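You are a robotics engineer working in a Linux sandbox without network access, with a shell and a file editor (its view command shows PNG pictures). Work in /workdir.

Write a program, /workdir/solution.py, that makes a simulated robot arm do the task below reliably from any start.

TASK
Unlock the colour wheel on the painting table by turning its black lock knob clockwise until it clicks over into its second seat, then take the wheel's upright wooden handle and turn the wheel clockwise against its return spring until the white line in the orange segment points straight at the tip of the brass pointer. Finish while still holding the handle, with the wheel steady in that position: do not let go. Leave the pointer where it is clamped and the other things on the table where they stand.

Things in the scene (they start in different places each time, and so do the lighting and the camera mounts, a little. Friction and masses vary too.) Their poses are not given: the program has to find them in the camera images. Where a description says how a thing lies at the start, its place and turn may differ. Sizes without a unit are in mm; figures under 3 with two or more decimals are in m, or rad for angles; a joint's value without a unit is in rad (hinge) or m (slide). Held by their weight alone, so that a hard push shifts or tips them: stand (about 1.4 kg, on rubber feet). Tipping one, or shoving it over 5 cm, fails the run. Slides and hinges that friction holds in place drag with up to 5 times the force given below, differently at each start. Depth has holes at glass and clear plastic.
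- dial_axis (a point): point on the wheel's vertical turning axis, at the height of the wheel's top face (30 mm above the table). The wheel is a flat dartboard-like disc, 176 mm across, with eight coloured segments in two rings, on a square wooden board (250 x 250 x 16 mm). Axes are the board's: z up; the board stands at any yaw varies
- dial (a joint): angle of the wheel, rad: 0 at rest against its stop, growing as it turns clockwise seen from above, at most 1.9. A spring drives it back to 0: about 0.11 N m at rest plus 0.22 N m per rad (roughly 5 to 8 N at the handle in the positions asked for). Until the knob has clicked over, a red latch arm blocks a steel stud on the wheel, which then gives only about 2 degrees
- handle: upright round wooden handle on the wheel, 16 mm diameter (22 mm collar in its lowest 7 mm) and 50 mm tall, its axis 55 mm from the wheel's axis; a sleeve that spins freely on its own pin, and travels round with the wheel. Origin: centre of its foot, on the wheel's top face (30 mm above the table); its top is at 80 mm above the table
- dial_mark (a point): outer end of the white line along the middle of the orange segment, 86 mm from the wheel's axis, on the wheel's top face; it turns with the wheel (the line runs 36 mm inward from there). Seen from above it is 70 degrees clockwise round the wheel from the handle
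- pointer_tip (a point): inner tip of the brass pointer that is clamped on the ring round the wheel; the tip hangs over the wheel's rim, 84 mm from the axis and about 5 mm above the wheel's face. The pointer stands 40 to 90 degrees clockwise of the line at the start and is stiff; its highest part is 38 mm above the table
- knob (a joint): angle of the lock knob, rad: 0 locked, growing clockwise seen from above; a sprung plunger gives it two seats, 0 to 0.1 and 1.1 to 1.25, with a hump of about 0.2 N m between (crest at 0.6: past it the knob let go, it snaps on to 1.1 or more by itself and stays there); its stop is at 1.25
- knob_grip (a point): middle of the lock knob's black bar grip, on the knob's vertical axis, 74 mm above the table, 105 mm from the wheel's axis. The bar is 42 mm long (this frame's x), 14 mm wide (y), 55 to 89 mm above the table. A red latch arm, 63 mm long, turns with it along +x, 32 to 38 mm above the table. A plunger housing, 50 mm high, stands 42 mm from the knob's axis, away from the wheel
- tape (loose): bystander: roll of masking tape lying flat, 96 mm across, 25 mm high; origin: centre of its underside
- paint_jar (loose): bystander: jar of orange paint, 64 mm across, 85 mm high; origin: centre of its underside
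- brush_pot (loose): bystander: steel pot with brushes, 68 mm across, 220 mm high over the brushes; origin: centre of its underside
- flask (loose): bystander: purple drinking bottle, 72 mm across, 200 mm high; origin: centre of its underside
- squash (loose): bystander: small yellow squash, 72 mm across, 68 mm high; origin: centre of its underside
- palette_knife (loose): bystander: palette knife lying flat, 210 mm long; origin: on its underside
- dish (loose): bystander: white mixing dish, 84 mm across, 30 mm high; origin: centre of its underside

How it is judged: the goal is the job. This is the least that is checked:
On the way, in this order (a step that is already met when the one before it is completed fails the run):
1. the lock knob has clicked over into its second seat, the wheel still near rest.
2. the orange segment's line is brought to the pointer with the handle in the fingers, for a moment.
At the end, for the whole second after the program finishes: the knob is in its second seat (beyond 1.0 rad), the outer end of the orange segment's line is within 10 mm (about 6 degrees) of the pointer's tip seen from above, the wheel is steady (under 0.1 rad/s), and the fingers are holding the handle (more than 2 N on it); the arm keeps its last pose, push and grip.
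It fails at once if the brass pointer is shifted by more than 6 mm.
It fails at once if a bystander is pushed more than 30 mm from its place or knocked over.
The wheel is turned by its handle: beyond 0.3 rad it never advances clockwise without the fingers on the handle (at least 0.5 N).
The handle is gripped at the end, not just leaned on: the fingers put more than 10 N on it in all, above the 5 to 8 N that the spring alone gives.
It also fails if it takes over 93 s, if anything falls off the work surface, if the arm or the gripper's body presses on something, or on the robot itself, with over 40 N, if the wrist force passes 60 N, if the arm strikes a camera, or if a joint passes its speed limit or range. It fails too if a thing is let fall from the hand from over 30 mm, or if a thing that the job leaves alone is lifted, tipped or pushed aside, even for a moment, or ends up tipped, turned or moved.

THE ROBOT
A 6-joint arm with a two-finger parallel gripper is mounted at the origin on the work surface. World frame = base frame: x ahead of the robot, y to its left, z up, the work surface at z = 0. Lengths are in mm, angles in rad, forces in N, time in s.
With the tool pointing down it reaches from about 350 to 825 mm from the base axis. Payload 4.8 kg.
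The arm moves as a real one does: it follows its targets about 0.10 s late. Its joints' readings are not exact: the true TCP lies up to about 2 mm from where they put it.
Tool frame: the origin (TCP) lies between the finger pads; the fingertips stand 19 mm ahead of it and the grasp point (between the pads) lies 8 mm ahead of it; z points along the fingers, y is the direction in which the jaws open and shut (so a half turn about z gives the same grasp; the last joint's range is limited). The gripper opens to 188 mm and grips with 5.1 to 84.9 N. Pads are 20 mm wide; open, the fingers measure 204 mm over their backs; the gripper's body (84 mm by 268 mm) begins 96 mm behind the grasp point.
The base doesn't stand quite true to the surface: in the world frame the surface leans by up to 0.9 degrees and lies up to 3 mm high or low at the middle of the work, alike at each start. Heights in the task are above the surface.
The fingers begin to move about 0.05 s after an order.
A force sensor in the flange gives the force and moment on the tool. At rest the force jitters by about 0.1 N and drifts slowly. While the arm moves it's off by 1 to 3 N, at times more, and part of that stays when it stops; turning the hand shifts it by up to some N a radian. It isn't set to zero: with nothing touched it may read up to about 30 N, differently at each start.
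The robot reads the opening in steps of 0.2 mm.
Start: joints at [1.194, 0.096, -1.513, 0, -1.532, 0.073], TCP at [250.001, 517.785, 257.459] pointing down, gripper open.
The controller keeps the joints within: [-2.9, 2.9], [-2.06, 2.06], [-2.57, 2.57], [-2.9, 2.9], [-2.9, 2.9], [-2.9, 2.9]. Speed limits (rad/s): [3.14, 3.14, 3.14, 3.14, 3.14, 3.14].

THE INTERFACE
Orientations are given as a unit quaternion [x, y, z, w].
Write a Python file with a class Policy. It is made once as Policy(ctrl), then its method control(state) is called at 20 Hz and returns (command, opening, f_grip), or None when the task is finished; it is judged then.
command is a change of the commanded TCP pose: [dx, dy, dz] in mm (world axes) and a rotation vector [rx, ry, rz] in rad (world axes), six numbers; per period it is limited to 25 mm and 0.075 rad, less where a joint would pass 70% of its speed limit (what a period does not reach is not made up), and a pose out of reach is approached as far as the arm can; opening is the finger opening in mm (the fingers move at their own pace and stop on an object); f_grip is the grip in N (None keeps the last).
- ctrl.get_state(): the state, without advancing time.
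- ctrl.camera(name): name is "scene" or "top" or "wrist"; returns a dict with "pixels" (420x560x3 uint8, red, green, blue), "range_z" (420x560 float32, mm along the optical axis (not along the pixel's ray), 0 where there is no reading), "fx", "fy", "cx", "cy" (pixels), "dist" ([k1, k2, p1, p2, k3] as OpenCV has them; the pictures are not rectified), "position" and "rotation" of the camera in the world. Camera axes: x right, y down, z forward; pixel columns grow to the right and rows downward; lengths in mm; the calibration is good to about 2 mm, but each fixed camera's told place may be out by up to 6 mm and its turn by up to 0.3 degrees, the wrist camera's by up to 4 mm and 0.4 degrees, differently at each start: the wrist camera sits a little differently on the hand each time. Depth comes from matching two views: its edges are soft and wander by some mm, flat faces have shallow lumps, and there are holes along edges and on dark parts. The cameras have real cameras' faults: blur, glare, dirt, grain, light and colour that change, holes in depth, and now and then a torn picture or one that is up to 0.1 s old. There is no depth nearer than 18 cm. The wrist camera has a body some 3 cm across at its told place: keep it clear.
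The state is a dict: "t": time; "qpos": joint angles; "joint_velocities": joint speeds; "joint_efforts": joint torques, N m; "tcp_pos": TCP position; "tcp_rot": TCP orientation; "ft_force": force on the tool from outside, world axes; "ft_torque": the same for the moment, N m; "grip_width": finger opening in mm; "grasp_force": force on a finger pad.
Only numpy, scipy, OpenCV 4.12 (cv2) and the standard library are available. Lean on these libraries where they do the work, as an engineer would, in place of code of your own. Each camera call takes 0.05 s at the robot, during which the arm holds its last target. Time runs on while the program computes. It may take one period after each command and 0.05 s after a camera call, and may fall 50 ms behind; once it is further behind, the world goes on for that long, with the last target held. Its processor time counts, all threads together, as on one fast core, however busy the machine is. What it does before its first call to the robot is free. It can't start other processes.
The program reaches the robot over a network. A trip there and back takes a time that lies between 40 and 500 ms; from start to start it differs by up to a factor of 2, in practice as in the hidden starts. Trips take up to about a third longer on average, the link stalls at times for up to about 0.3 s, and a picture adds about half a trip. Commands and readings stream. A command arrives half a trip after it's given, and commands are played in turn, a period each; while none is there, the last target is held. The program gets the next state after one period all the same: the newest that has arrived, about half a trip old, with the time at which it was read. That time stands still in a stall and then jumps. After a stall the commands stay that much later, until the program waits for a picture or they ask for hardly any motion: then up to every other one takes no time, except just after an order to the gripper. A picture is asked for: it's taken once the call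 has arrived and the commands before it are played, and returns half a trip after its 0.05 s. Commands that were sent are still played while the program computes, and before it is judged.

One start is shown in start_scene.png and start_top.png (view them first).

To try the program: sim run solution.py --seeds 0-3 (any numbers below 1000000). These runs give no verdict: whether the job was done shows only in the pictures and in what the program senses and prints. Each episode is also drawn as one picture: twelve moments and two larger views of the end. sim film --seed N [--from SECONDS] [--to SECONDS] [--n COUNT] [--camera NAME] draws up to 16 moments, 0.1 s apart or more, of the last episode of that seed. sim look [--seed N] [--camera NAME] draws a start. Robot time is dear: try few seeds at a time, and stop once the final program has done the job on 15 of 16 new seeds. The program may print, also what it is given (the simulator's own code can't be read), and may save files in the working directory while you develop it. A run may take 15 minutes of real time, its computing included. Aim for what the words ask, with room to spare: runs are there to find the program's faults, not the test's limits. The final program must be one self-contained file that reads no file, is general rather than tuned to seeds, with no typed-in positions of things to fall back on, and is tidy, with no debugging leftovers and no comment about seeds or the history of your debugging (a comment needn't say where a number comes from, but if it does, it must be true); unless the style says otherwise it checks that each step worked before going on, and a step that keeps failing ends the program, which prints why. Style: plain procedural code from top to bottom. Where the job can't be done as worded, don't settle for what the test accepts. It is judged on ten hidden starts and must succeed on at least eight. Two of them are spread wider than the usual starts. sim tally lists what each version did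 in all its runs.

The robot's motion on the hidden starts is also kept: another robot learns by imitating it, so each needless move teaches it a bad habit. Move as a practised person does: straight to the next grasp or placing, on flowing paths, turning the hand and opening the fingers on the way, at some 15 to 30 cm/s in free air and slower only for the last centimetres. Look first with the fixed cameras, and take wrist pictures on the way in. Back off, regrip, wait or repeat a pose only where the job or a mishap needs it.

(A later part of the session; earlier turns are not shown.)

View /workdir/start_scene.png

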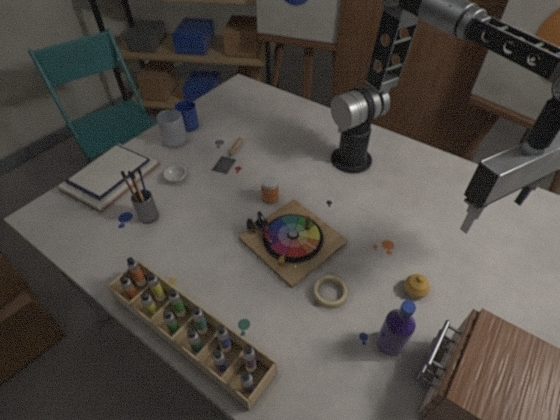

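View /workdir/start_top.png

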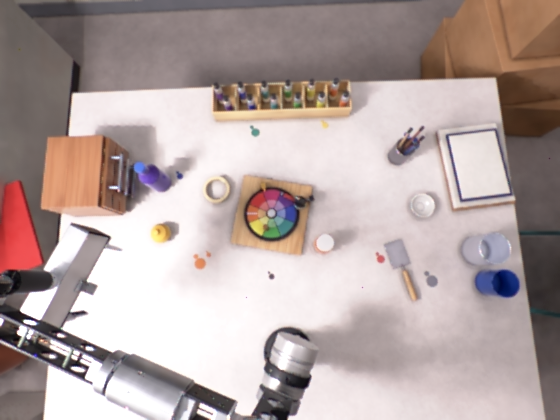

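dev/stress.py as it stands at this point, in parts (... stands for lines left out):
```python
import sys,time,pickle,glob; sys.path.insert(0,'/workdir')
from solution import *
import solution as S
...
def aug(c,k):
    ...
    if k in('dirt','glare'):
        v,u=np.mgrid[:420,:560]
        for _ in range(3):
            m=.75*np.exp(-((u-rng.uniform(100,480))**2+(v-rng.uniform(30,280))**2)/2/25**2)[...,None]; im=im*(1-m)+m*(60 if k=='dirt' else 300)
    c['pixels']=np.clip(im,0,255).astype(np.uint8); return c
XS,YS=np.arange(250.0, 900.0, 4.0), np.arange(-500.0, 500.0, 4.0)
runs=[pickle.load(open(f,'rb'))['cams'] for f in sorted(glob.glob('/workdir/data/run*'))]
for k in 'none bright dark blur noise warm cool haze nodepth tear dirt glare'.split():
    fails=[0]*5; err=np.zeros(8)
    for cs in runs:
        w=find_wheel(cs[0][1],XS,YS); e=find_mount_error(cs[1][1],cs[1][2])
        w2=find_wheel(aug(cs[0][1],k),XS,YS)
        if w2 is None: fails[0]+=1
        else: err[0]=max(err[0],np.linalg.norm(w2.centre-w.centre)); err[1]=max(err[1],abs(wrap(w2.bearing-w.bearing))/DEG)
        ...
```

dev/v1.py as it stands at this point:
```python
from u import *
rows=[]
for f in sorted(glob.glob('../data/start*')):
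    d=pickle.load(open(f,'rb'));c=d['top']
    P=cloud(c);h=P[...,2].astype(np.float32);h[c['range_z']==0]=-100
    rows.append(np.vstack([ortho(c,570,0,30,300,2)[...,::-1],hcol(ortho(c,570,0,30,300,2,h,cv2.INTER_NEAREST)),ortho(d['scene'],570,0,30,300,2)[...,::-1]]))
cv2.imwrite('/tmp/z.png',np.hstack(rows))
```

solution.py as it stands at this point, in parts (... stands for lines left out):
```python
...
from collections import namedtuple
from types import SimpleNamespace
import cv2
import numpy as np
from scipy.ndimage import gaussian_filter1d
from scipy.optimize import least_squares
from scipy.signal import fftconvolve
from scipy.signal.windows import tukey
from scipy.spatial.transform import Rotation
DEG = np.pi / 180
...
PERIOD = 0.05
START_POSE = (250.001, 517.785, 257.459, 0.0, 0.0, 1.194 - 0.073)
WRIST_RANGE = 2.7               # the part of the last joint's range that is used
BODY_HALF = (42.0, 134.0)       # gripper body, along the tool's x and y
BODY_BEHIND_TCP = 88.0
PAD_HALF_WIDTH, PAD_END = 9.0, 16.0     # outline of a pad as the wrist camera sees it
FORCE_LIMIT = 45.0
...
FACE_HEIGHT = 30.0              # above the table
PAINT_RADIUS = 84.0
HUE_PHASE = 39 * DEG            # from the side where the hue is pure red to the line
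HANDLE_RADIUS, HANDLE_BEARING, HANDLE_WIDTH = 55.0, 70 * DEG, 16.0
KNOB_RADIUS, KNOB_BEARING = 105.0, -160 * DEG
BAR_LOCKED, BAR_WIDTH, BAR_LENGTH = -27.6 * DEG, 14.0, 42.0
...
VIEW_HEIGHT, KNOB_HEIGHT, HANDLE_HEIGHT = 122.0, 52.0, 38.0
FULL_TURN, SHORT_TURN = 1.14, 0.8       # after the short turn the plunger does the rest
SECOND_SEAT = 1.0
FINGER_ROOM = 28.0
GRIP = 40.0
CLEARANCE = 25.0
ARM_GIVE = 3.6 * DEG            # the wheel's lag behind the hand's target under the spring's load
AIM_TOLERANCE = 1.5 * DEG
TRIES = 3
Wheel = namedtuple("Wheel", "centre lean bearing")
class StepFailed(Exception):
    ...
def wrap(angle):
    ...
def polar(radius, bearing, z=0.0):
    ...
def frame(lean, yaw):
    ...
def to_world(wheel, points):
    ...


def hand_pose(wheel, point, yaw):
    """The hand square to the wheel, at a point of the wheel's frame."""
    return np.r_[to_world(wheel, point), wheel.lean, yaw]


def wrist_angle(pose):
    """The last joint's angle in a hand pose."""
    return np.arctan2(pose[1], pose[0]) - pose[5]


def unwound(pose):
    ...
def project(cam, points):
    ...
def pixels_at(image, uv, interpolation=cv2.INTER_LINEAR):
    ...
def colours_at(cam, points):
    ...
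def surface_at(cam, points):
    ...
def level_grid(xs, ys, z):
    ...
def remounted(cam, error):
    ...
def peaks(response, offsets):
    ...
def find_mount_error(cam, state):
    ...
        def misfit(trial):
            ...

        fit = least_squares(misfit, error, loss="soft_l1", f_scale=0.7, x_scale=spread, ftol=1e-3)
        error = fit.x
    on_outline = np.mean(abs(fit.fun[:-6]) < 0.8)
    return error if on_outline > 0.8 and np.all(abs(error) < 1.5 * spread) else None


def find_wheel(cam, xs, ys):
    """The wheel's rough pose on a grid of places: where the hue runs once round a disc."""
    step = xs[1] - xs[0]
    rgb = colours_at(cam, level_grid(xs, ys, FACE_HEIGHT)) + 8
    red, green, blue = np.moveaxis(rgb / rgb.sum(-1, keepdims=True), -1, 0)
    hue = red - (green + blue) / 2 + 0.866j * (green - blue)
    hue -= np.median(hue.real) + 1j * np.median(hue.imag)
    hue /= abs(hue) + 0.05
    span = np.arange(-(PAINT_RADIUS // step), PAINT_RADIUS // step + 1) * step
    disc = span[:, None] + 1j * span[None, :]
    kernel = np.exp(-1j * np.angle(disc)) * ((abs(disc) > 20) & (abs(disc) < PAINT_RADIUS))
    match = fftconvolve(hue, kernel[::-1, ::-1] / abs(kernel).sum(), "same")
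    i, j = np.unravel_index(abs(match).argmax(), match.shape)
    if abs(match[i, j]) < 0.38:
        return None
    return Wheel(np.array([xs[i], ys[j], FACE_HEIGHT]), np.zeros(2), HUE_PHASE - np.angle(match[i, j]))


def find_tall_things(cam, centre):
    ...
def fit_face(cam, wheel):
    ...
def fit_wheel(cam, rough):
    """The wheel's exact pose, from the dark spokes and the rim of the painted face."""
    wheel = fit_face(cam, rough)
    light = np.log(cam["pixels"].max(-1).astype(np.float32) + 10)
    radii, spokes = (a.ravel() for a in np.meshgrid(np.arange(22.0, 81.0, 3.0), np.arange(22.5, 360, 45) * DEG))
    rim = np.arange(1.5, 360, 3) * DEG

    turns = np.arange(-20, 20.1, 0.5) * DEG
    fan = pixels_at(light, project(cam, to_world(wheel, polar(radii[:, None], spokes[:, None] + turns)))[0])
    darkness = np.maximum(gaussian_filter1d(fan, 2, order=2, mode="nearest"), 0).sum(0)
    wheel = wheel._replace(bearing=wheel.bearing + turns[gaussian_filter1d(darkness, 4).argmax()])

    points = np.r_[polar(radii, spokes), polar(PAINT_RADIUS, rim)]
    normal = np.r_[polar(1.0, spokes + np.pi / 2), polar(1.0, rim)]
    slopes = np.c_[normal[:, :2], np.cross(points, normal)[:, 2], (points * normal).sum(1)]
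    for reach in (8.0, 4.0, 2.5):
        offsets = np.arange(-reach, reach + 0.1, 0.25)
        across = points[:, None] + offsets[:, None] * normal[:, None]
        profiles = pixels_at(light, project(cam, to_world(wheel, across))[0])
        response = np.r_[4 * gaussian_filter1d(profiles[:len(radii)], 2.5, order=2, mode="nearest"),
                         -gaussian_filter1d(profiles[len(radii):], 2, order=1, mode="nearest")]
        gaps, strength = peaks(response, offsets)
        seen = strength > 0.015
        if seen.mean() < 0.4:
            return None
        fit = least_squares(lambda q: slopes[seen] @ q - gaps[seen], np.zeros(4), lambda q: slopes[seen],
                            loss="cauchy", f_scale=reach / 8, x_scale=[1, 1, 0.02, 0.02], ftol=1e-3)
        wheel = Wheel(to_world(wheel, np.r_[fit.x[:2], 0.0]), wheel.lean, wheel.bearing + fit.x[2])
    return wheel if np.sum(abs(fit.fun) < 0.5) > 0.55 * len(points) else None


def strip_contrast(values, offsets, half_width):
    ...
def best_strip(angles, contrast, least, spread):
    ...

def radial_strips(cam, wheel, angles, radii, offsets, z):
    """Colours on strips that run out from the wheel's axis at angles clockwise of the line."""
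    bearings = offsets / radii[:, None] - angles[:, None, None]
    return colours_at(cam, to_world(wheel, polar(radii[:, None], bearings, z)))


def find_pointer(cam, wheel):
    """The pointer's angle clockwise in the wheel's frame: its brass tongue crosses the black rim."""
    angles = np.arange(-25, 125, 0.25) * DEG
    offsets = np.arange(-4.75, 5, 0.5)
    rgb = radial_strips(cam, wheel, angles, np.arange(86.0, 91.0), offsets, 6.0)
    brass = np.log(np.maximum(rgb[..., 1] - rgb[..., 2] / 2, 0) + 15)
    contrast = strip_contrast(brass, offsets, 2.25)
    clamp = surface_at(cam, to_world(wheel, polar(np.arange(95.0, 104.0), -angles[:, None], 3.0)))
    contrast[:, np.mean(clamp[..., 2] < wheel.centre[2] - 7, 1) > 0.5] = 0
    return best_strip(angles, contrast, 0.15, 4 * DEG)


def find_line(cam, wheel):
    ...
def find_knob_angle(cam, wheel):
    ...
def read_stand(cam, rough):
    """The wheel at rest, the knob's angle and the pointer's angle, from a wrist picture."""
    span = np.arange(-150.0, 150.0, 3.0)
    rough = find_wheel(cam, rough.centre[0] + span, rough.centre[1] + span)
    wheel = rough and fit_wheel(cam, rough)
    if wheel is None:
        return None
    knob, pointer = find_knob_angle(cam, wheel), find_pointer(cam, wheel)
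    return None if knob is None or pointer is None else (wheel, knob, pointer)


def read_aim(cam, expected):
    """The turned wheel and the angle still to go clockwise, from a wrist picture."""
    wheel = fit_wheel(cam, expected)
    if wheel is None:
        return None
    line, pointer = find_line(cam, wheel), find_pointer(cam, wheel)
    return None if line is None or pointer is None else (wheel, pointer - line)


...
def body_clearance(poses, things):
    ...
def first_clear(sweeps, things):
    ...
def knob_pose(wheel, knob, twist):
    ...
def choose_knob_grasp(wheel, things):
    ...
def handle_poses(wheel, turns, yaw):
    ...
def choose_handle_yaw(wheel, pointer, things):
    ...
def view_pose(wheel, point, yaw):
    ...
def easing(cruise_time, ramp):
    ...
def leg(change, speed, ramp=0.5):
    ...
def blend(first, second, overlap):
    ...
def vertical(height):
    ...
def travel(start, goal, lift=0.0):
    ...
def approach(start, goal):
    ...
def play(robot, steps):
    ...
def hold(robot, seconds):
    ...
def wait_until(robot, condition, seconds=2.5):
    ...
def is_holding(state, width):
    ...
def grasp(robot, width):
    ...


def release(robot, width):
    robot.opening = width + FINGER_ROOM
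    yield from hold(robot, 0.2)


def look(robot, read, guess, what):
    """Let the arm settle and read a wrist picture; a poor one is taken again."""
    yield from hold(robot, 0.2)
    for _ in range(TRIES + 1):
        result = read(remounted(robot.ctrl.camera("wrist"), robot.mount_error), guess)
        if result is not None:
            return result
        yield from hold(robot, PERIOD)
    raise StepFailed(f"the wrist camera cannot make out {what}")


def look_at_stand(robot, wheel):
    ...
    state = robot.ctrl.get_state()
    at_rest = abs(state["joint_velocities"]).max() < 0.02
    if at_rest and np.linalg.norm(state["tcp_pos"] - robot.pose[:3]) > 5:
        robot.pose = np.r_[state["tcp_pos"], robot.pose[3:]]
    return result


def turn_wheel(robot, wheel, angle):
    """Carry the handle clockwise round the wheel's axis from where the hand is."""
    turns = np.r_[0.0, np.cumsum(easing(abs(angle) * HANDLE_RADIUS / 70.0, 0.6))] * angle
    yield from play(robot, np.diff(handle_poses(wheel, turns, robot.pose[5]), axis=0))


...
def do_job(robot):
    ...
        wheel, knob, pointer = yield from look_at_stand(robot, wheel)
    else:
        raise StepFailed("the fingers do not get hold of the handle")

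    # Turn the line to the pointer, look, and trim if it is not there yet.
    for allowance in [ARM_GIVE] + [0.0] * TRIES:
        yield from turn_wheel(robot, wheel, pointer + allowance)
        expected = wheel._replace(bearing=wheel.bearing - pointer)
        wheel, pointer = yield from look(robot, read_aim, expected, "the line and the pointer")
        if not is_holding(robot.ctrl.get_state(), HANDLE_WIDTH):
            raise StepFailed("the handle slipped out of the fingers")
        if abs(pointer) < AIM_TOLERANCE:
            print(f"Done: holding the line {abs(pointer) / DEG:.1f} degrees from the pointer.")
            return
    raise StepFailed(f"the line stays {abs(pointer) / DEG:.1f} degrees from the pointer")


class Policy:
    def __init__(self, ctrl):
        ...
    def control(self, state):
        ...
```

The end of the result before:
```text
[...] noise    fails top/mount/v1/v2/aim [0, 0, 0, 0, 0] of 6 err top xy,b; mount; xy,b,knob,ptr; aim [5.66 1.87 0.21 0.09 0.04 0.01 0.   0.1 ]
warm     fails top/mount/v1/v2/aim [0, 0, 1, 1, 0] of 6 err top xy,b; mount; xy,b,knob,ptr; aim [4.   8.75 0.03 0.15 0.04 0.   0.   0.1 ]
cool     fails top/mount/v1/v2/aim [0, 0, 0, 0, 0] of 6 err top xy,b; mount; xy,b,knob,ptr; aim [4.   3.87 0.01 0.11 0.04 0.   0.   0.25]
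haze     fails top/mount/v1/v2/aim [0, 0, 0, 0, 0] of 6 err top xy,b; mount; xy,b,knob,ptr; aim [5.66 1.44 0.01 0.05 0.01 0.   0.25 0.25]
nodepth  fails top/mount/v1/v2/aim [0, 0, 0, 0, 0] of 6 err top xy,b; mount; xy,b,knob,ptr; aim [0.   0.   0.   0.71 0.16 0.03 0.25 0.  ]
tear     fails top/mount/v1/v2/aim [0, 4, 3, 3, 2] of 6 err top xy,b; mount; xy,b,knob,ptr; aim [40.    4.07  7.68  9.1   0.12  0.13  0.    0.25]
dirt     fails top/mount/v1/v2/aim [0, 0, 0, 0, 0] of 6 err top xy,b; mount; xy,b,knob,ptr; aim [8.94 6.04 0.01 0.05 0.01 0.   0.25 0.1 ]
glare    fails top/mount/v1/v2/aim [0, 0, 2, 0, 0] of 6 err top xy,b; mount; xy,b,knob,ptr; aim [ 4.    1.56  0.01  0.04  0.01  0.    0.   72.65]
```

```bash
cd /workdir; cat > dev/why.py <<'E'
exec(open('/workdir/dev/stress.py').read().split("for k in 'none")[0])
ob=S.best_strip
def bs(angles,contrast,least,spread):
    weaker=contrast.min(0); near=abs(angles-angles[weaker.argmax()])<spread
    print(f'[{angles[weaker.argmax()]:.2f} {weaker.max():.2f}/{weaker[~near].max():.2f}]',end=' '); return ob(angles,contrast,least,spread)
S.best_strip=bs
ims=[]
for k in 'none bright blur warm'.split():
  for n,cs in enumerate(runs):
    w=find_wheel(cs[0][1],XS,YS); e=find_mount_error(cs[1][1],cs[1][2])
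    for i in (2,3):
        c=aug(remounted(cs[i][1],e),k); span=np.arange(-150.,150,3)
        print(k,n,i,end=' ')
        r=find_wheel(c,w.centre[0]+span,w.centre[1]+span); wh=r and fit_wheel(c,r)
        print(r is not None,wh is not None,end=' ')
        ok=wh and (S.find_knob_angle(c,wh) is not None)&(S.find_pointer(c,wh) is not None)
        print(ok)
        if not ok and i==2: ims.append(c['pixels'][...,::-1])
ims+=[ims[0]*0]*(-len(ims)%3); cv2.imwrite('/tmp/z.png',np.vstack([np.hstack(ims[i:i+3]) for i in range(0,len(ims),3)]))
E
python3 dev/why.py
```

View /tmp/z.png

```text
none 0 2 True True [0.01 0.40/0.01] [0.97 1.63/0.05] True
none 0 3 True True [1.10 0.39/0.01] [0.97 1.48/0.10] True
none 1 2 True True [0.00 0.88/0.01] [1.10 1.75/0.01] True
none 1 3 True True [1.08 0.63/0.02] [1.10 1.69/0.13] True
none 2 2 True True [0.02 0.53/0.01] [0.82 1.85/0.02] True
none 2 3 True True [1.13 0.50/0.01] [0.82 1.77/0.06] True
none 3 2 True True [0.01 0.58/0.10] [1.40 1.46/0.04] True
none 3 3 True True [1.10 0.36/0.12] [1.41 0.94/0.14] True
none 4 2 True True [0.01 0.67/0.11] [1.19 1.59/0.06] True
none 4 3 True True [1.14 0.45/0.13] [1.19 1.50/0.18] True
none 5 2 True True [0.01 0.81/0.01] [1.25 1.54/0.01] True
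none 5 3 True True [1.13 0.41/0.04] [1.25 1.50/0.09] True
bright 0 2 True True [0.01 0.46/0.01] [0.97 1.96/0.08] True
bright 0 3 True True [1.10 0.40/0.01] [0.97 1.81/0.11] True
bright 1 2 True True [0.00 0.91/0.02] [1.10 2.11/0.01] True
bright 1 3 True True [1.08 0.66/0.02] [1.10 2.01/0.16] True
bright 2 2 True True [0.02 0.62/0.05] [0.82 2.16/0.02] True
bright 2 3 True True [1.13 0.57/0.05] [0.82 1.71/0.09] True
bright 3 2 False False None
bright 3 3 True False None
bright 4 2 False False None
bright 4 3 True False None
bright 5 2 True True [0.01 0.84/0.01] [1.25 1.90/0.02] True
bright 5 3 True True [1.13 0.43/0.04] [1.25 1.86/0.11] True
blur 0 2 True True [0.02 0.34/0.00] [0.97 0.98/0.03] True
blur 0 3 True True [1.10 0.32/0.01] [0.97 0.80/0.07] True
blur 1 2 True True [0.00 0.71/0.01] [1.10 1.01/0.00] True
blur 1 3 True True [1.08 0.54/0.01] [1.10 0.88/0.12] True
blur 2 2 True True [0.02 0.45/0.00] [0.82 1.09/0.06] True
blur 2 3 True True [1.12 0.42/0.02] [0.82 0.87/0.05] True
blur 3 2 True False None
blur 3 3 True False None
blur 4 2 True False None
blur 4 3 True False None
blur 5 2 True True [0.01 0.66/0.01] [1.24 0.93/0.00] True
blur 5 3 True True [1.12 0.33/0.04] [1.25 0.84/0.09] True
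warm 0 2 True True [0.01 0.41/0.00] [0.97 1.67/0.05] True
warm 0 3 True True [1.11 0.31/0.02] [0.97 1.52/0.09] True
warm 1 2 True True [-0.01 0.87/0.01] [1.10 1.81/0.01] True
warm 1 3 True True [1.08 0.56/0.04] [1.10 1.73/0.13] True
warm 2 2 True True [0.01 0.51/0.00] [0.82 1.87/0.01] True
warm 2 3 True True [1.13 0.41/0.02] [0.82 1.79/0.07] True
warm 3 2 True True [-0.01 0.40/0.14] [1.40 1.50/0.04] True
warm 3 3 True True [1.09 0.31/0.19] [1.41 0.93/0.11] True
warm 4 2 True False None
warm 4 3 True False None
warm 5 2 True True [0.00 0.77/0.01] [1.25 1.55/0.00] True
warm 5 3 True True [1.12 0.36/0.06] [1.25 1.54/0.10] True
```

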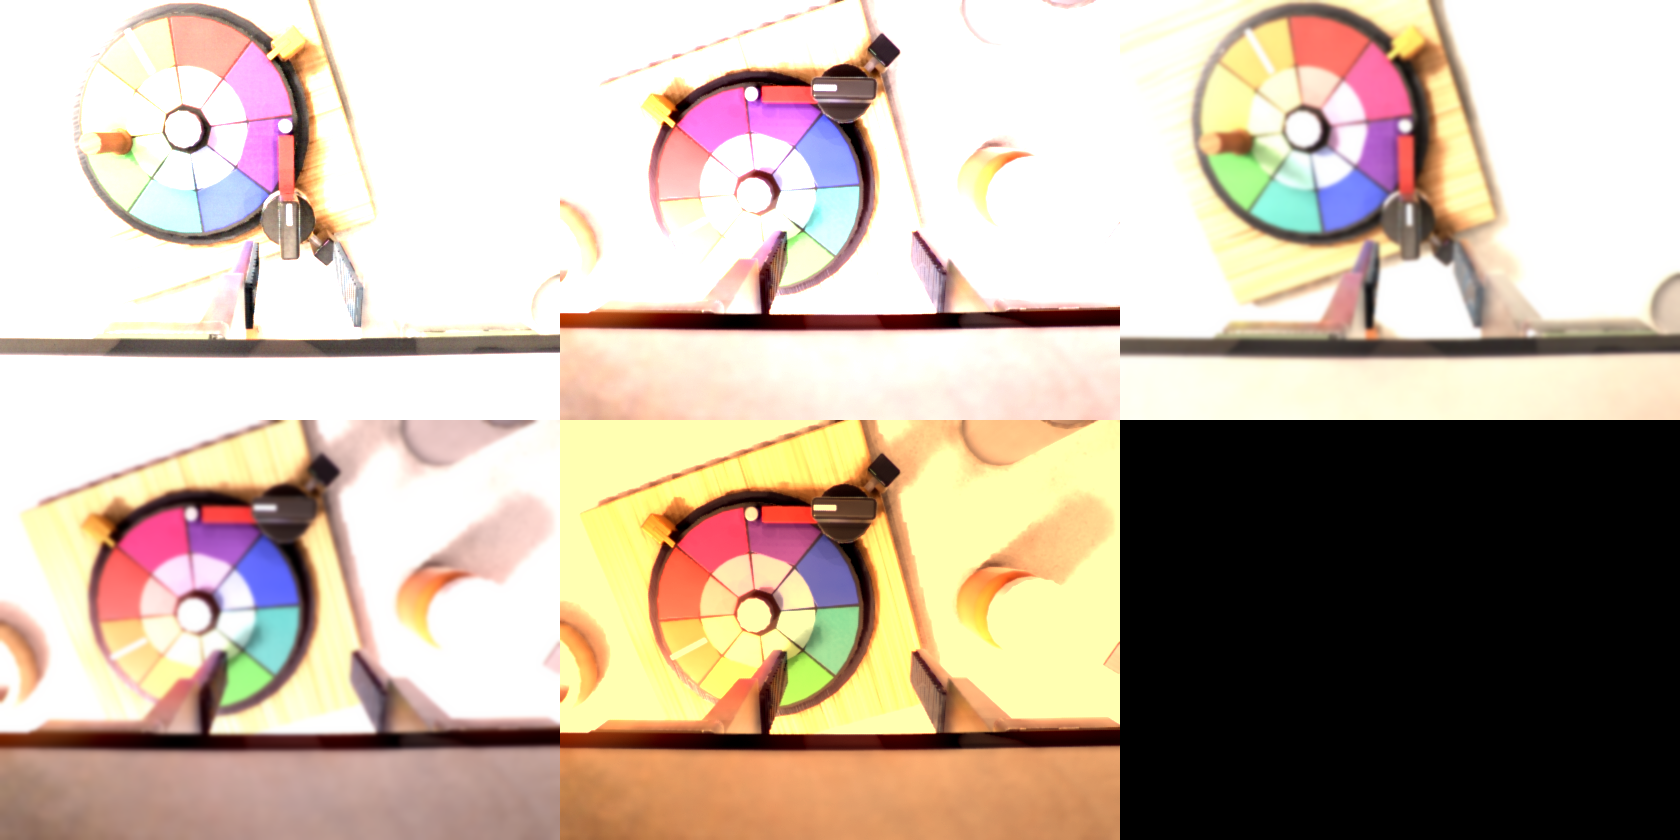

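```bash
cd /workdir; cat > dev/burst.py <<'E'
import pickle
class Policy:
    def __init__(s, ctrl): s.c=ctrl
    def control(s, st):
        pickle.dump([s.c.camera('wrist')['pixels'] for _ in range(70)],open('/workdir/data/burst.pkl','wb'))
E
sim run dev/burst.py --seeds 3 | head -2; python3 -c "
import pickle,numpy as np,cv2
I=np.array(pickle.load(open('data/burst.pkl','rb'))).astype(np.float32); J=I/I.mean((1,2),keepdims=True); m=np.median(J,0)
e=np.array([np.percentile(cv2.GaussianBlur(abs(j-m).mean(-1),(0,0),1.5),99.7) for j in J]); print(e.round(2))
o=np.argsort(-e)[:3]
cv2.imwrite('/tmp/z.png',np.vstack([np.hstack([I[i][...,::-1] for i in o]),np.hstack([abs(J[i]-m)*500 for i in o])]).clip(0,255).astype(np.uint8))"
```

View /tmp/z.png

```text
seed 3: ran (28.19 s)
  peaks (forces smoothed over 0.04 s; joint_speed as a share of its limit): {'wrist_N': 0.09, 'joint_speed': 0.0}
[0.01 0.01 0.01 0.01 0.01 0.05 0.08 0.01 0.01 0.04 0.01 0.01 0.01 0.01
 0.01 0.01 0.04 0.01 0.05 0.01 0.01 0.01 0.01 0.02 0.02 0.02 0.01 0.01
 0.01 0.01 0.01 0.01 0.01 0.07 0.01 0.01 0.04 0.01 0.01 0.01 0.01 0.01
 0.01 0.01 0.01 0.01 0.02 0.03 0.01 0.01 0.01 0.05 0.01 0.01 0.02 0.01
 0.01 0.08 0.01 0.01 0.01 0.05 0.02 0.07 0.01 0.06 0.01 0.01 0.01 0.01]
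```

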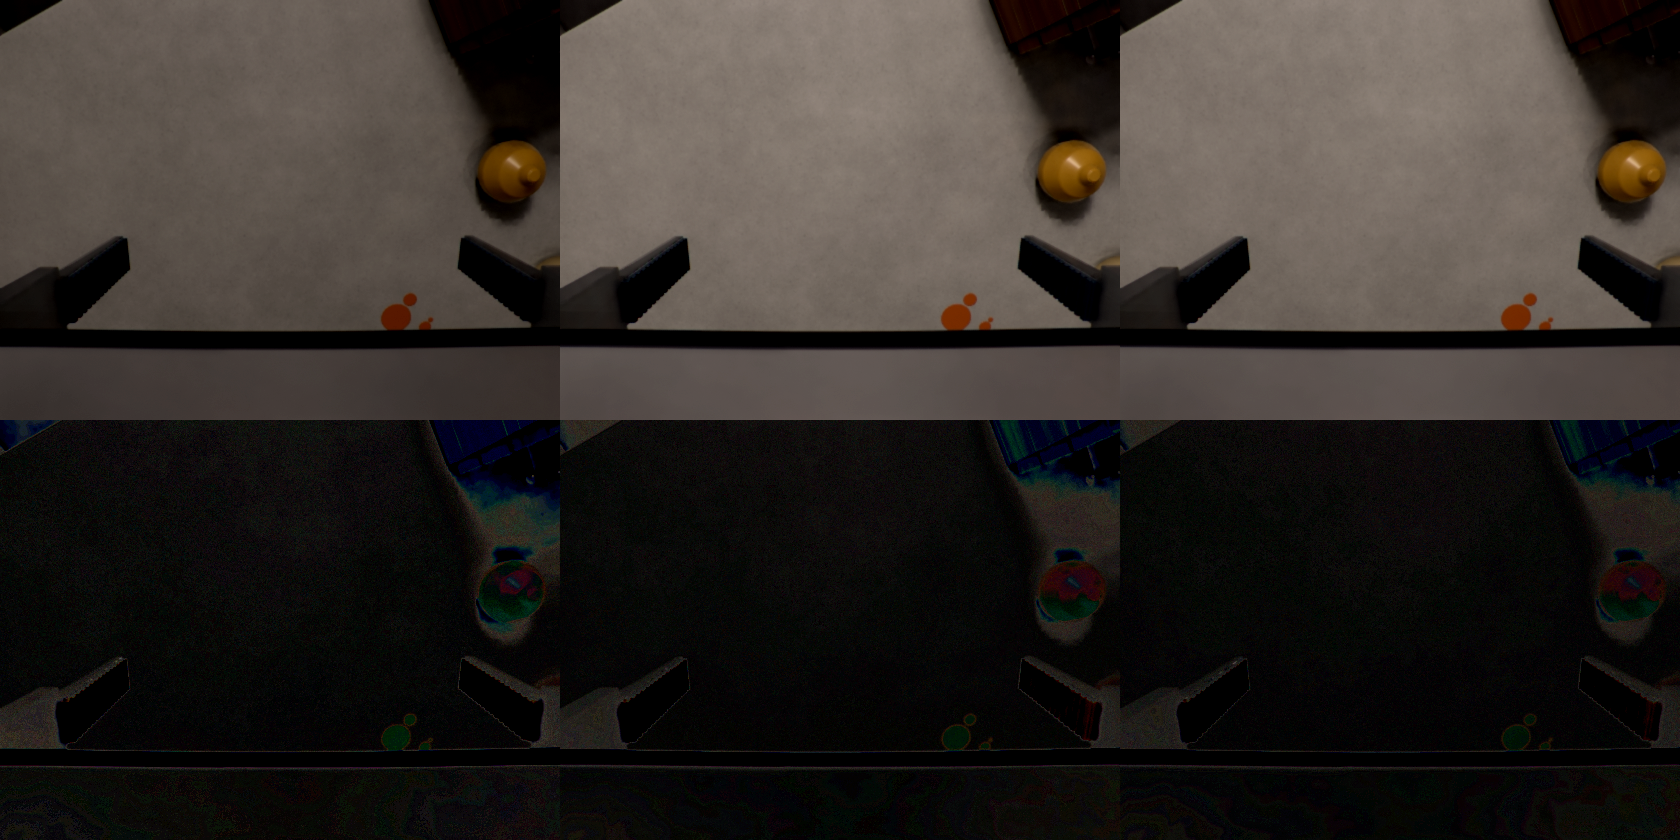

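```bash
cd /workdir; python3 - <<'E'
s=open('solution.py').read()
def rep(a,b):
    global s
    assert s.count(a)==1,a
    s=s.replace(a,b)
rep('np.log(cam["pixels"].max(-1).astype(np.float32) + 10)','np.log(cam["pixels"].mean(-1, dtype=np.float32) + 10)')
rep("seen = strength > 0.015","seen = strength > 0.006")
rep("    return wheel if np.sum(abs(fit.fun) < 0.5) > 0.55 * len(points) else None",
    "    return wheel if np.sum(abs(fit.fun) < 0.6) > max(0.65 * seen.sum(), 0.4 * len(points)) else None")
rep("def find_wheel(cam, xs, ys):","def find_wheel(cam, xs, ys, least=0.38):")
rep("if abs(match[i, j]) < 0.38:","if abs(match[i, j]) < least:")
rep("rough.centre[1] + span)\n    wheel = rough and","rough.centre[1] + span, least=0.2)\n    wheel = rough and")
rep("def find_pointer(cam, wheel):","def find_pointer(cam, wheel, lowest, highest):")
rep("angles = np.arange(-25, 125, 0.25) * DEG","angles = np.arange(lowest, highest, 0.2 * DEG)")
rep("find_knob_angle(cam, wheel), find_pointer(cam, wheel)","find_knob_angle(cam, wheel), find_pointer(cam, wheel, 20 * DEG, 110 * DEG)")
rep("find_line(cam, wheel), find_pointer(cam, wheel)","find_line(cam, wheel), find_pointer(cam, wheel, -20 * DEG, 20 * DEG)")
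a=s.index("def look(robot"); b=s.index("def turn_wheel")
s=s[:a]+'''def look(robot, read, guess):
    """Let the arm settle and read a wrist picture; a poor one is taken again."""
    yield from hold(robot, 0.2)
    for _ in range(TRIES):
        result = read(remounted(robot.ctrl.camera("wrist"), robot.mount_error), guess)
        if result is not None:
            return result
        yield from hold(robot, PERIOD)
    return None


def look_at_stand(robot, wheel):
    """Measure the stand from free air; if glare or dirt hides a part, shift the view."""
    for attempt in range(TRIES):
        if attempt:
            shift = np.r_[0.3 * (wheel.centre - robot.pose[:3])[:2], 25.0, 0.0, 0.0, 0.0]
            yield from play(robot, leg(shift, 150.0))
        result = yield from look(robot, read_stand, wheel)
        if result is not None:
            break
    else:
        raise StepFailed("the wrist camera cannot make out the wheel, the knob and the pointer")
    # Motion that the controller cut short is not made up, so start afresh from where the arm is.
    state = robot.ctrl.get_state()
    at_rest = abs(state["joint_velocities"]).max() < 0.02
    if at_rest and np.linalg.norm(state["tcp_pos"] - robot.pose[:3]) > 5:
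        robot.pose = np.r_[state["tcp_pos"], robot.pose[3:]]
    return result


'''+s[b:]
rep('''        expected = wheel._replace(bearing=wheel.bearing - pointer)
        wheel, pointer = yield from look(robot, read_aim, expected, "the line and the pointer")
        if not is_holding(robot.ctrl.get_state(), HANDLE_WIDTH):
            raise StepFailed("the handle slipped out of the fingers")
''','''        aim = yield from look(robot, read_aim, wheel._replace(bearing=wheel.bearing - pointer))
        if not is_holding(robot.ctrl.get_state(), HANDLE_WIDTH):
            raise StepFailed("the handle slipped out of the fingers")
        if aim is None:
            raise StepFailed("the wrist camera cannot make out the line and the pointer")
        wheel, pointer = aim
''')
open('solution.py','w').write(s)
E
OMP_NUM_THREADS=1 python3 dev/stress.py; python3 - <<'E'
import sys; sys.path.insert(0,'/workdir')
from solution import *
# planning over every stand yaw: wrist range and per-period limits
none=np.zeros((0,3)); worst=np.zeros(4)
for c in [(450,-200),(700,200),(430,200),(700,-200),(550,0)]:
  for b in range(-180,180,10):
    w=Wheel(np.array([*c,30.]),np.zeros(2),b*DEG); tw,turn,wd=choose_knob_grasp(w,none)
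    k=knob_pose(w,0,tw); v=view_pose(w,polar(KNOB_RADIUS,KNOB_BEARING),k[5]); k2=k-turn*np.eye(6)[5]
    yaw=choose_handle_yaw(w,1.2,none); v2=view_pose(w,0.7*polar(55,HANDLE_BEARING)+.3*polar(105,KNOB_BEARING),yaw)
    st=np.r_[travel(np.array(START_POSE),v),approach(v,k),leg(k2-k,100,.4),travel(k2,v2,True),approach(v2,handle_poses(w,[0],yaw)[0])]
    P=np.array(START_POSE)+st.cumsum(0); q6=np.array([wrist_angle(p) for p in P])
    worst=np.maximum(worst,[np.linalg.norm(st[:,:3],axis=1).max(),abs(st[:,5]).max(),abs(q6).max(),abs(np.diff(q6)).max()*20])
print('step mm, step rad, q6, q6 rate',worst)
E
```

```text
3.9 -0.1 | 3.3 -0.1 | 1.3 -0.1 | 3.3 -0.1 | -0.5 -0.1 | 1.4 -0.2 | none     fails top/mount/v1/v2/aim [0, 0, 0, 0, 0] of 6 err top xy,b; mount; xy,b,knob,ptr; aim [0. 0. 0. 0. 0. 0. 0. 0.]
bright   fails top/mount/v1/v2/aim [1, 0, 0, 0, 0] of 6 err top xy,b; mount; xy,b,knob,ptr; aim [4.   2.37 0.1  0.05 0.03 0.01 0.2  0.4 ]
dark     fails top/mount/v1/v2/aim [0, 0, 0, 0, 0] of 6 err top xy,b; mount; xy,b,knob,ptr; aim [4.   2.67 0.12 0.07 0.06 0.01 0.2  0.  ]
blur     fails top/mount/v1/v2/aim [0, 0, 0, 0, 0] of 6 err top xy,b; mount; xy,b,knob,ptr; aim [0.   0.21 0.15 0.24 0.11 0.01 0.2  0.2 ]
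noise    fails top/mount/v1/v2/aim [0, 0, 0, 0, 0] of 6 err top xy,b; mount; xy,b,knob,ptr; aim [5.66 1.87 0.21 0.08 0.04 0.01 0.2  0.  ]
warm     fails top/mount/v1/v2/aim [0, 0, 0, 0, 0] of 6 err top xy,b; mount; xy,b,knob,ptr; aim [4.   8.75 0.03 0.05 0.01 0.01 0.   0.  ]
cool     fails top/mount/v1/v2/aim [0, 0, 0, 0, 0] of 6 err top xy,b; mount; xy,b,knob,ptr; aim [4.   3.87 0.01 0.02 0.01 0.01 0.   0.1 ]
haze     fails top/mount/v1/v2/aim [0, 0, 0, 0, 0] of 6 err top xy,b; mount; xy,b,knob,ptr; aim [5.66 1.44 0.01 0.05 0.02 0.   0.2  0.1 ]
nodepth  fails top/mount/v1/v2/aim [0, 0, 0, 0, 0] of 6 err top xy,b; mount; xy,b,knob,ptr; aim [0.   0.   0.   0.72 0.15 0.02 0.2  0.  ]
tear     fails top/mount/v1/v2/aim [0, 4, 2, 2, 1] of 6 err top xy,b; mount; xy,b,knob,ptr; aim [40.    4.07  7.68 12.84  0.13  0.17  0.2   0.1 ]
dirt     fails top/mount/v1/v2/aim [0, 0, 0, 0, 0] of 6 err top xy,b; mount; xy,b,knob,ptr; aim [8.94 6.04 0.01 0.03 0.01 0.   0.   0.1 ]
glare    fails top/mount/v1/v2/aim [0, 0, 1, 0, 0] of 6 err top xy,b; mount; xy,b,knob,ptr; aim [4.   1.56 0.01 0.04 0.01 0.01 0.2  0.4 ]
step mm, step rad, q6, q6 rate [15.46321285  0.05903649  2.69370709  1.62640912]
```

```bash
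cd /workdir; cat > dev/tail2.py <<'E'
_job=do_job
def do_job(robot):
    yield from _job(robot)
    S=[]
    for _ in range(40):
        yield from hold(robot,PERIOD); S.append(robot.state)
    t=np.array([s['t'] for s in S]); p=np.array([s['tcp_pos'] for s in S])
    print('after: drift',(p[-1]-p[0]).round(2),'max speed over .2s (rad/s)',round(max(np.linalg.norm(p[i+4]-p[i])/max(t[i+4]-t[i],.2) for i in range(36))/55,3),'grip',min(s['grasp_force'] for s in S))
    read_aim(remounted(robot.ctrl.camera('wrist'),robot.mount_error),_last[0])
_last=[None]; _ra=read_aim
def read_aim(c,w):
    r=_ra(c,w); _last[0]=r[0]; return r
E
cat solution.py dev/tail.py dev/tail2.py > dev/rec2.py; sim run dev/rec2.py --seeds 14,18,30; sed -n 1,60p solution.py; sed -n '/planning$/,$p' solution.py; awk 'length>110' solution.py
```

```text
seed 14: ran (19.22 s)
  peaks (forces smoothed over 0.04 s; joint_speed as a share of its limit): {'wrist_N': 22.72, 'joint_speed': 0.45}
  printed:
    choose_knob_grasp (-1.5707963267948966, 1.14, 42.0)
    find_mount_error [ 0.  -1.1  0. ]
    read_stand c=[610.88 -93.15  27.2 ] lean=[-0.35  0.79] b=95.53 knob=0.010 ptr=72.20
    read_stand c=[611.06 -93.55  27.17] lean=[-0.51  0.76] b=95.54 knob=1.130 ptr=72.00
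    read_aim c=[611.18 -93.79  27.53] lean=[-0.53  0.73] b=23.01 ptr=-0.50
    Done: holding the line 0.5 degrees from the pointer.
    after: drift [-0.04 -0.01  0.01] max speed over .2s (rad/s) 0.009 grip 39.994461997412145
    read_aim c=[611.17 -93.78  27.52] lean=[-0.57  0.72] b=23.01 ptr=-0.30
    /workdir/data/run_3009_12168.pkl t 17.2167 w 14.4 f 40.0
seed 18: ran (20.09 s)
  peaks (forces smoothed over 0.04 s; joint_speed as a share of its limit): {'wrist_N': 17.89, 'joint_speed': 0.44}
  printed:
    choose_knob_grasp (0.0, 1.14, 14.0)
    find_mount_error [ 0.2 -2.2  1.6]
    read_stand c=[563.71 -42.22  28.91] lean=[-0.41  0.92] b=48.83 knob=0.000 ptr=88.20
    read_stand c=[563.78 -42.98  28.97] lean=[-0.61  0.85] b=48.84 knob=1.130 ptr=88.40
    read_aim c=[564.05 -42.97  28.98] lean=[-0.62  0.8 ] b=-37.78 ptr=1.90
    read_aim c=[564.06 -42.98  29.01] lean=[-0.65  0.84] b=-39.59 ptr=0.10
    Done: holding the line 0.1 degrees from the pointer.
    after: drift [-0.01  0.04 -0.01] max speed over .2s (rad/s) 0.009 grip 39.99971816316247
    read_aim c=[564.08 -42.97  28.97] lean=[-0.7   0.89] b=-39.59 ptr=0.10
    /workdir/data/run_2903_12211.pkl t 18.1667 w 14.4 f 40.0
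seed 30: ran (18.86 s)
  peaks (forces smoothed over 0.04 s; joint_speed as a share of its limit): {'wrist_N': 22.44, 'joint_speed': 0.46}
  printed:
    choose_knob_grasp (0.0, 1.14, 14.0)
    find_mount_error [ 0.8 -0.9 -2.4]
    read_stand c=[546.44  37.82  27.32] lean=[-0.24  0.96] b=99.64 knob=0.010 ptr=79.00
    read_stand c=[547.31  36.59  26.74] lean=[-0.82  0.58] b=99.64 knob=1.140 ptr=79.20
    read_aim c=[547.17  36.59  27.39] lean=[-0.8   0.59] b=19.77 ptr=-0.70
    Done: holding the line 0.7 degrees from the pointer.
    after: drift [0.07 0.06 0.06] max speed over .2s (rad/s) 0.009 grip 39.995243274606764
    read_aim c=[547.18  36.6   27.38] lean=[-0.79  0.61] b=19.77 ptr=-0.70
    /workdir/data/run_2847_11988.pkl t 16.8417 w 14.4 f 40.0
seed 14 drawn, picture: /workdir/pics/film_21_14.png
seed 18 drawn, picture: /workdir/pics/film_21_18.png
seed 30 drawn, picture: /workdir/pics/film_21_30.png
3 run
"""Unlock the colour wheel, then turn it until its white line meets the brass pointer.

Lengths are in mm, angles in rad, anticlockwise seen from above unless noted.
The wheel's frame has its origin on the axis, on the face; x runs along the white line.
A hand pose is [x, y, z, lean about x, lean about y, yaw], with the tool pointing down.
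The job itself is do_job(), at the end of the file.
"""
from collections import namedtuple
from types import SimpleNamespace

import cv2
import numpy as np
from scipy.ndimage import gaussian_filter1d
from scipy.optimize import least_squares
from scipy.signal import fftconvolve
from scipy.signal.windows import tukey
from scipy.spatial.transform import Rotation

DEG = np.pi / 180

# The robot
PERIOD = 0.05
START_POSE = (250.001, 517.785, 257.459, 0.0, 0.0, 1.194 - 0.073)
WRIST_RANGE = 2.7               # the part of the last joint's range that is used
BODY_HALF = (42.0, 134.0)       # gripper body, along the tool's x and y
BODY_BEHIND_TCP = 88.0
PAD_HALF_WIDTH, PAD_END = 9.0, 16.0     # outline of a pad as the wrist camera sees it
FORCE_LIMIT = 45.0

# How the stand is built, in the wheel's frame with the wheel at rest
FACE_HEIGHT = 30.0              # above the table
PAINT_RADIUS = 84.0
HUE_PHASE = 39 * DEG            # from the side where the hue is pure red to the line
HANDLE_RADIUS, HANDLE_BEARING, HANDLE_WIDTH = 55.0, 70 * DEG, 16.0
KNOB_RADIUS, KNOB_BEARING = 105.0, -160 * DEG
BAR_LOCKED, BAR_WIDTH, BAR_LENGTH = -27.6 * DEG, 14.0, 42.0

# The plan; heights are the TCP's, above the wheel's face
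VIEW_HEIGHT, KNOB_HEIGHT, HANDLE_HEIGHT = 122.0, 52.0, 38.0
FULL_TURN, SHORT_TURN = 1.14, 0.8       # after the short turn the plunger does the rest
SECOND_SEAT = 1.0
FINGER_ROOM = 28.0
GRIP = 40.0
CLEARANCE = 25.0
ARM_GIVE = 3.6 * DEG            # the wheel's lag behind the hand's target under the spring's load
AIM_TOLERANCE = 1.5 * DEG
TRIES = 3

Wheel = namedtuple("Wheel", "centre lean bearing")


class StepFailed(Exception):
    """A step keeps failing, so the job is given up."""


# ---------------------------------------------------------------- geometry

def wrap(angle):
    return (angle + np.pi) % (2 * np.pi) - np.pi

# ---------------------------------------------------------------- planning

def body_clearance(poses, things):
    """The least distance between the gripper's body and the tall things over some hand poses."""
    least = np.inf
    for pose in poses:
        local = (things - pose[:3]) @ frame(pose[3:5], pose[5]).as_matrix()
        outside = np.c_[abs(local[:, :2]) - BODY_HALF, BODY_BEHIND_TCP - local[:, 2]]
        least = np.linalg.norm(np.maximum(outside, 0), axis=1).min(initial=least)
    return least


def first_clear(sweeps, things):
    """Index of the first sweep that the wrist can do with room to spare, or else of the roomiest."""
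    room = [round(min(body_clearance(sweep, things), CLEARANCE))
            if max(abs(wrist_angle(pose)) for pose in sweep) < WRIST_RANGE else -1 for sweep in sweeps]
    if max(room) <= 0:
        raise StepFailed("there is no grasp that keeps the gripper clear of the bystanders")
    return int(np.argmax(room))


def knob_pose(wheel, knob, twist):
    point = polar(KNOB_RADIUS, KNOB_BEARING, KNOB_HEIGHT)
    return unwound(hand_pose(wheel, point, wheel.bearing + BAR_LOCKED - knob + twist))


def choose_knob_grasp(wheel, things):
    """The hand's twist against the bar, the turn and the width held; across the bar if there is room."""
    options = [(twist * DEG, turn, width)
               for twists, width in (((0, 180), BAR_WIDTH), ((-90, 90), BAR_LENGTH))
               for twist in twists for turn in (FULL_TURN, SHORT_TURN)]
    sweeps = [knob_pose(wheel, 0.0, twist) - np.outer(np.linspace(0, turn, 8), np.eye(6)[5])
              for twist, turn, _ in options]
    return options[first_clear(sweeps, things)]


def handle_poses(wheel, turns, yaw):
    """The hand on the handle for clockwise turns of the wheel; the sleeve spins, so the yaw is kept."""
    return np.array([hand_pose(wheel, polar(HANDLE_RADIUS, HANDLE_BEARING - turn, HANDLE_HEIGHT), yaw)
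                     for turn in turns])


def choose_handle_yaw(wheel, pointer, things):
    """A yaw with the camera towards the knob; best if a pad bears the spring's load at the end."""
    best = HANDLE_BEARING - np.pi - 0.7 * pointer
    twists = sorted(np.arange(-200, -89, 10) * DEG, key=lambda twist: abs(twist - best))
    yaws = [unwound(handle_poses(wheel, [0.0], wheel.bearing + twist)[0])[5] for twist in twists]
    return yaws[first_clear([handle_poses(wheel, np.linspace(0, pointer, 5), yaw) for yaw in yaws], things)]


def view_pose(wheel, point, yaw):
    """The hand above a point of the wheel's frame, drawn back if the wheel would be out of sight."""
    ahead = polar(1.0, yaw - wheel.bearing)
    point = point - ahead * max(0.0, point @ ahead)
    return hand_pose(wheel, np.r_[point[:2], VIEW_HEIGHT], yaw)


# ---------------------------------------------------------------- motion

def easing(cruise_time, ramp):
    """Each period's share of a move that speeds up and slows down smoothly."""
    ramp = min(ramp, max(0.25, np.sqrt(cruise_time * ramp)))
    duration = max(cruise_time, ramp) + ramp
    speed = tukey(int(np.ceil(duration / PERIOD)) + 2, 2 * ramp / duration)[1:-1]
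    return speed / speed.sum()


def leg(change, speed, ramp=0.5):
    """Pose steps of a straight move."""
    cruise_time = max(np.linalg.norm(change[:3]) / speed, abs(change[5]) / 1.2)
    return np.outer(easing(cruise_time, ramp), change)


def blend(first, second, overlap):
    """Two moves made into one curve: the second begins some seconds before the first ends."""
    start = len(first) - min(round(overlap / PERIOD), len(first), len(second))
    steps = np.zeros((start + len(second), 6))
    steps[:len(first)] += first
    steps[start:] += second
    return steps


def vertical(height):
    return height * np.eye(6)[2]


def travel(start, goal, lift=0.0):
    """Steps through free air: up if asked, across, and down at the end, all in one curve."""
    rise = goal[2] - start[2]
    across = leg(goal - start - vertical(rise), 280.0)
    if lift:
        return blend(leg(vertical(rise), 200.0, 0.4), across, 0.4)
    return blend(across, leg(vertical(rise), 150.0), 1.2)


def approach(start, goal):
    """Steps down to a grasp: the hand is lined up before the fingertips get there."""
    drop = vertical(goal[2] - start[2])
    return blend(leg(goal - start - drop, 150.0, 0.35), leg(drop, 120.0), 0.5)


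def play(robot, steps):
    """Send pose steps, one a period, watching the wrist force."""
    force = robot.state["ft_force"]
    for step in steps:
        if np.linalg.norm(robot.state["ft_force"] - force) > FORCE_LIMIT:
            raise StepFailed("the hand ran into something")
        before, robot.pose = robot.pose, robot.pose + step
        turn = frame(robot.pose[3:5], robot.pose[5]) * frame(before[3:5], before[5]).inv()
        yield np.r_[step[:3], turn.as_rotvec()], robot.opening, GRIP


def hold(robot, seconds):
    yield from play(robot, np.zeros((round(seconds / PERIOD), 6)))


def wait_until(robot, condition, seconds=2.5):
    for _ in range(round(seconds / PERIOD)):
        if condition(robot.state):
            return True
        yield from hold(robot, PERIOD)
    return False


def is_holding(state, width):
    return state["grasp_force"] > GRIP / 2 and abs(state["grip_width"] - width) < 4


def grasp(robot, width):
    """Close the fingers; tells whether they hold something of the given width."""
    robot.opening = 0.0
    return (yield from wait_until(robot, lambda state: is_holding(state, width)))


def release(robot, width):
    robot.opening = width + FINGER_ROOM
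    yield from hold(robot, 0.2)


def look(robot, read, guess):
    """Let the arm settle and read a wrist picture; a poor one is taken again."""
    yield from hold(robot, 0.2)
    for _ in range(TRIES):
        result = read(remounted(robot.ctrl.camera("wrist"), robot.mount_error), guess)
        if result is not None:
            return result
        yield from hold(robot, PERIOD)
    return None


def look_at_stand(robot, wheel):
    """Measure the stand from free air; if glare or dirt hides a part, shift the view."""
    for attempt in range(TRIES):
        if attempt:
            shift = np.r_[0.3 * (wheel.centre - robot.pose[:3])[:2], 25.0, 0.0, 0.0, 0.0]
            yield from play(robot, leg(shift, 150.0))
        result = yield from look(robot, read_stand, wheel)
        if result is not None:
            break
    else:
        raise StepFailed("the wrist camera cannot make out the wheel, the knob and the pointer")
    # Motion that the controller cut short is not made up, so start afresh from where the arm is.
    state = robot.ctrl.get_state()
    at_rest = abs(state["joint_velocities"]).max() < 0.02
    if at_rest and np.linalg.norm(state["tcp_pos"] - robot.pose[:3]) > 5:
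        robot.pose = np.r_[state["tcp_pos"], robot.pose[3:]]
    return result


def turn_wheel(robot, wheel, angle):
    """Carry the handle clockwise round the wheel's axis from where the hand is."""
    turns = np.r_[0.0, np.cumsum(easing(abs(angle) * HANDLE_RADIUS / 70.0, 0.6))] * angle
    yield from play(robot, np.diff(handle_poses(wheel, turns, robot.pose[5]), axis=0))


# ---------------------------------------------------------------- the job

def do_job(robot):
    # Find the stand and the tall things round it with the fixed cameras.
    for name in ("top", "scene") * TRIES:
        cam = robot.ctrl.camera(name)
        wheel = find_wheel(cam, np.arange(250.0, 900.0, 4.0), np.arange(-500.0, 500.0, 4.0))
        if wheel is not None:
            break
    else:
        raise StepFailed("the fixed cameras do not show the wheel")
    things = find_tall_things(cam, wheel.centre)
    twist, knob_turn, width = choose_knob_grasp(wheel, things)

    # Learn how the wrist camera sits on the hand.
    for _ in range(2):
        error = find_mount_error(robot.ctrl.camera("wrist"), robot.state)
        if error is not None:
            robot.mount_error = error
            break
    else:
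        print("The finger pads are not clear in the wrist picture: using the camera's told place.")

    # Go above the knob and measure the stand from there.
    robot.opening = width + FINGER_ROOM
    view = view_pose(wheel, polar(KNOB_RADIUS, KNOB_BEARING), knob_pose(wheel, 0.0, twist)[5])
    yield from play(robot, travel(robot.pose, view))
    wheel, knob, pointer = yield from look_at_stand(robot, wheel)

    # Turn the knob over, and see from above the handle that it sits in its second seat.
    for _ in range(TRIES):
        yield from play(robot, approach(robot.pose, knob_pose(wheel, knob, twist)))
        if (yield from grasp(robot, width)):
            yield from play(robot, leg(-(knob_turn - knob) * np.eye(6)[5], 100.0, 0.4))
        yield from release(robot, width)
        yaw = choose_handle_yaw(wheel, pointer, things)
        on_the_way = 0.7 * polar(HANDLE_RADIUS, HANDLE_BEARING) + 0.3 * polar(KNOB_RADIUS, KNOB_BEARING)
        view = view_pose(wheel, on_the_way, yaw)
        yield from play(robot, travel(robot.pose, view, lift=True))
        wheel, knob, pointer = yield from look_at_stand(robot, wheel)
        if knob > SECOND_SEAT:
            break
    else:
        raise StepFailed("the knob does not click over into its second seat")

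    # Take the handle.
    for _ in range(TRIES):
        yield from play(robot, approach(robot.pose, handle_poses(wheel, [0.0], yaw)[0]))
        if (yield from grasp(robot, HANDLE_WIDTH)):
            break
        yield from release(robot, HANDLE_WIDTH)
        yield from play(robot, travel(robot.pose, view, lift=True))
        wheel, knob, pointer = yield from look_at_stand(robot, wheel)
    else:
        raise StepFailed("the fingers do not get hold of the handle")

    # Turn the line to the pointer, look, and trim if it is not there yet.
    for allowance in [ARM_GIVE] + [0.0] * TRIES:
        yield from turn_wheel(robot, wheel, pointer + allowance)
        aim = yield from look(robot, read_aim, wheel._replace(bearing=wheel.bearing - pointer))
        if not is_holding(robot.ctrl.get_state(), HANDLE_WIDTH):
            raise StepFailed("the handle slipped out of the fingers")
        if aim is None:
            raise StepFailed("the wrist camera cannot make out the line and the pointer")
        wheel, pointer = aim
        if abs(pointer) < AIM_TOLERANCE:
            print(f"Done: holding the line {abs(pointer) / DEG:.1f} degrees from the pointer.")
            return
    raise StepFailed(f"the line stays {abs(pointer) / DEG:.1f} degrees from the pointer")


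class Policy:
    def __init__(self, ctrl):
        self.robot = SimpleNamespace(ctrl=ctrl, state=None, pose=np.array(START_POSE),
                                     opening=None, mount_error=np.zeros(6))
        self.job = do_job(self.robot)

    def control(self, state):
        self.robot.state = state
        try:
            return next(self.job, None)
        except StepFailed as why:
            print(f"Stopped: {why}.")
            return None
    radii, spokes = (a.ravel() for a in np.meshgrid(np.arange(22.0, 81.0, 3.0), np.arange(22.5, 360, 45) * DEG))
```

```bash
cd /workdir; python3 - <<'E'
s=open('solution.py').read()
def rep(a,b):
    global s
    assert s.count(a)==1,a
    s=s.replace(a,b)
rep("lift=0.0","lift=False")
rep("""    radii, spokes = (a.ravel() for a in np.meshgrid(np.arange(22.0, 81.0, 3.0), np.arange(22.5, 360, 45) * DEG))
""","""    radii, spokes = map(np.ravel, np.meshgrid(np.arange(22.0, 81.0, 3.0), np.arange(22.5, 360, 45) * DEG))
""")
rep('''def vertical(height):
    return height * np.eye(6)[2]


''','')
rep('''def wrist_angle(pose):''','''def vertical(height):
    """The change of pose that raises the hand."""
    return np.array([0.0, 0.0, height, 0.0, 0.0, 0.0])


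def clockwise(angle):
    """The change of pose that turns the hand clockwise on the spot."""
    return np.array([0.0, 0.0, 0.0, 0.0, 0.0, -angle])


def wrist_angle(pose):''')
rep("sweeps = [knob_pose(wheel, 0.0, twist) - np.outer(np.linspace(0, turn, 8), np.eye(6)[5])","sweeps = [knob_pose(wheel, 0.0, twist) + np.linspace(clockwise(0.0), clockwise(turn), 8)")
rep("leg(-(knob_turn - knob) * np.eye(6)[5], 100.0, 0.4)","leg(clockwise(knob_turn - knob), 100.0, 0.4)")
rep('''def knob_pose(wheel, knob, twist):
''','''def knob_pose(wheel, knob, twist):
    """The hand on the knob's bar; with no twist the jaws close across it."""
''')
rep("""    for reach in (8.0, 4.0, 2.5):
""","""    # Each round fits a shift in x and y, a turn and a scale to the edges found within reach.
    for reach in (8.0, 4.0, 2.5):
""")
rep("""    turns = np.arange(-20, 20.1, 0.5) * DEG
""","""    # Bring the spokes roughly onto the dark lines.
    turns = np.arange(-20, 20.1, 0.5) * DEG
""")
rep("""    clamp = surface_at(""","""    # Rule out the places where the depth shows bare board in place of the pointer's clamp.
    clamp = surface_at(""")
open('solution.py','w').write(s)
E
cat > dev/tail3.py <<'E'
_n={'cw':0,'g':0,'rs':0}
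find_mount_error=lambda c,s:None
_cw=clockwise; _leg=leg; _rs=read_stand; _ap=approach
def leg(change,speed,ramp=0.5):
    if speed==100.0:
        _n['cw']+=1
        if _n['cw']==1: change=change*0.25
    return _leg(change,speed,ramp)
def read_stand(c,w):
    _n['rs']+=1
    return None if _n['rs']<=3 else _rs(c,w)
def approach(a,b):
    _n['g']+=1
    return _ap(a,b+vertical(45.0) if _n['g']==3 else b)
E
cat solution.py dev/tail.py dev/tail3.py > dev/rec3.py; sim run dev/rec3.py --seeds 24
```

```text
seed 24: ran (33.23 s)
  peaks (forces smoothed over 0.04 s; joint_speed as a share of its limit): {'wrist_N': 18.24, 'joint_speed': 0.4}
  printed:
    choose_knob_grasp (-1.5707963267948966, 1.14, 42.0)
    The finger pads are not clear in the wrist picture: using the camera's told place.
    read_stand c=[599.58 -81.68  26.2 ] lean=[-0.4   0.67] b=82.83 knob=0.010 ptr=68.20
    read_stand c=[599.37 -85.45  26.15] lean=[-0.52  0.65] b=82.86 knob=0.110 ptr=68.20
    read_stand c=[601.18 -84.24  26.13] lean=[-0.57  0.68] b=83.39 knob=1.150 ptr=68.20
    read_stand c=[601.1  -84.23  26.12] lean=[-0.6   0.61] b=83.42 knob=1.150 ptr=68.20
    read_aim c=[601.75 -84.54  26.33] lean=[-0.59  0.69] b=12.39 ptr=-2.90
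    read_aim c=[601.73 -84.54  26.34] lean=[-0.59  0.63] b=12.71 ptr=-2.50
    read_aim c=[601.75 -84.52  26.34] lean=[-0.61  0.64] b=15.64 ptr=0.50
    Done: holding the line 0.5 degrees from the pointer.
    /workdir/data/run_2918_12121.pkl t 31.1667 w 14.4 f 40.0
seed 24 drawn, picture: /workdir/pics/film_22_24.png
1 run
```

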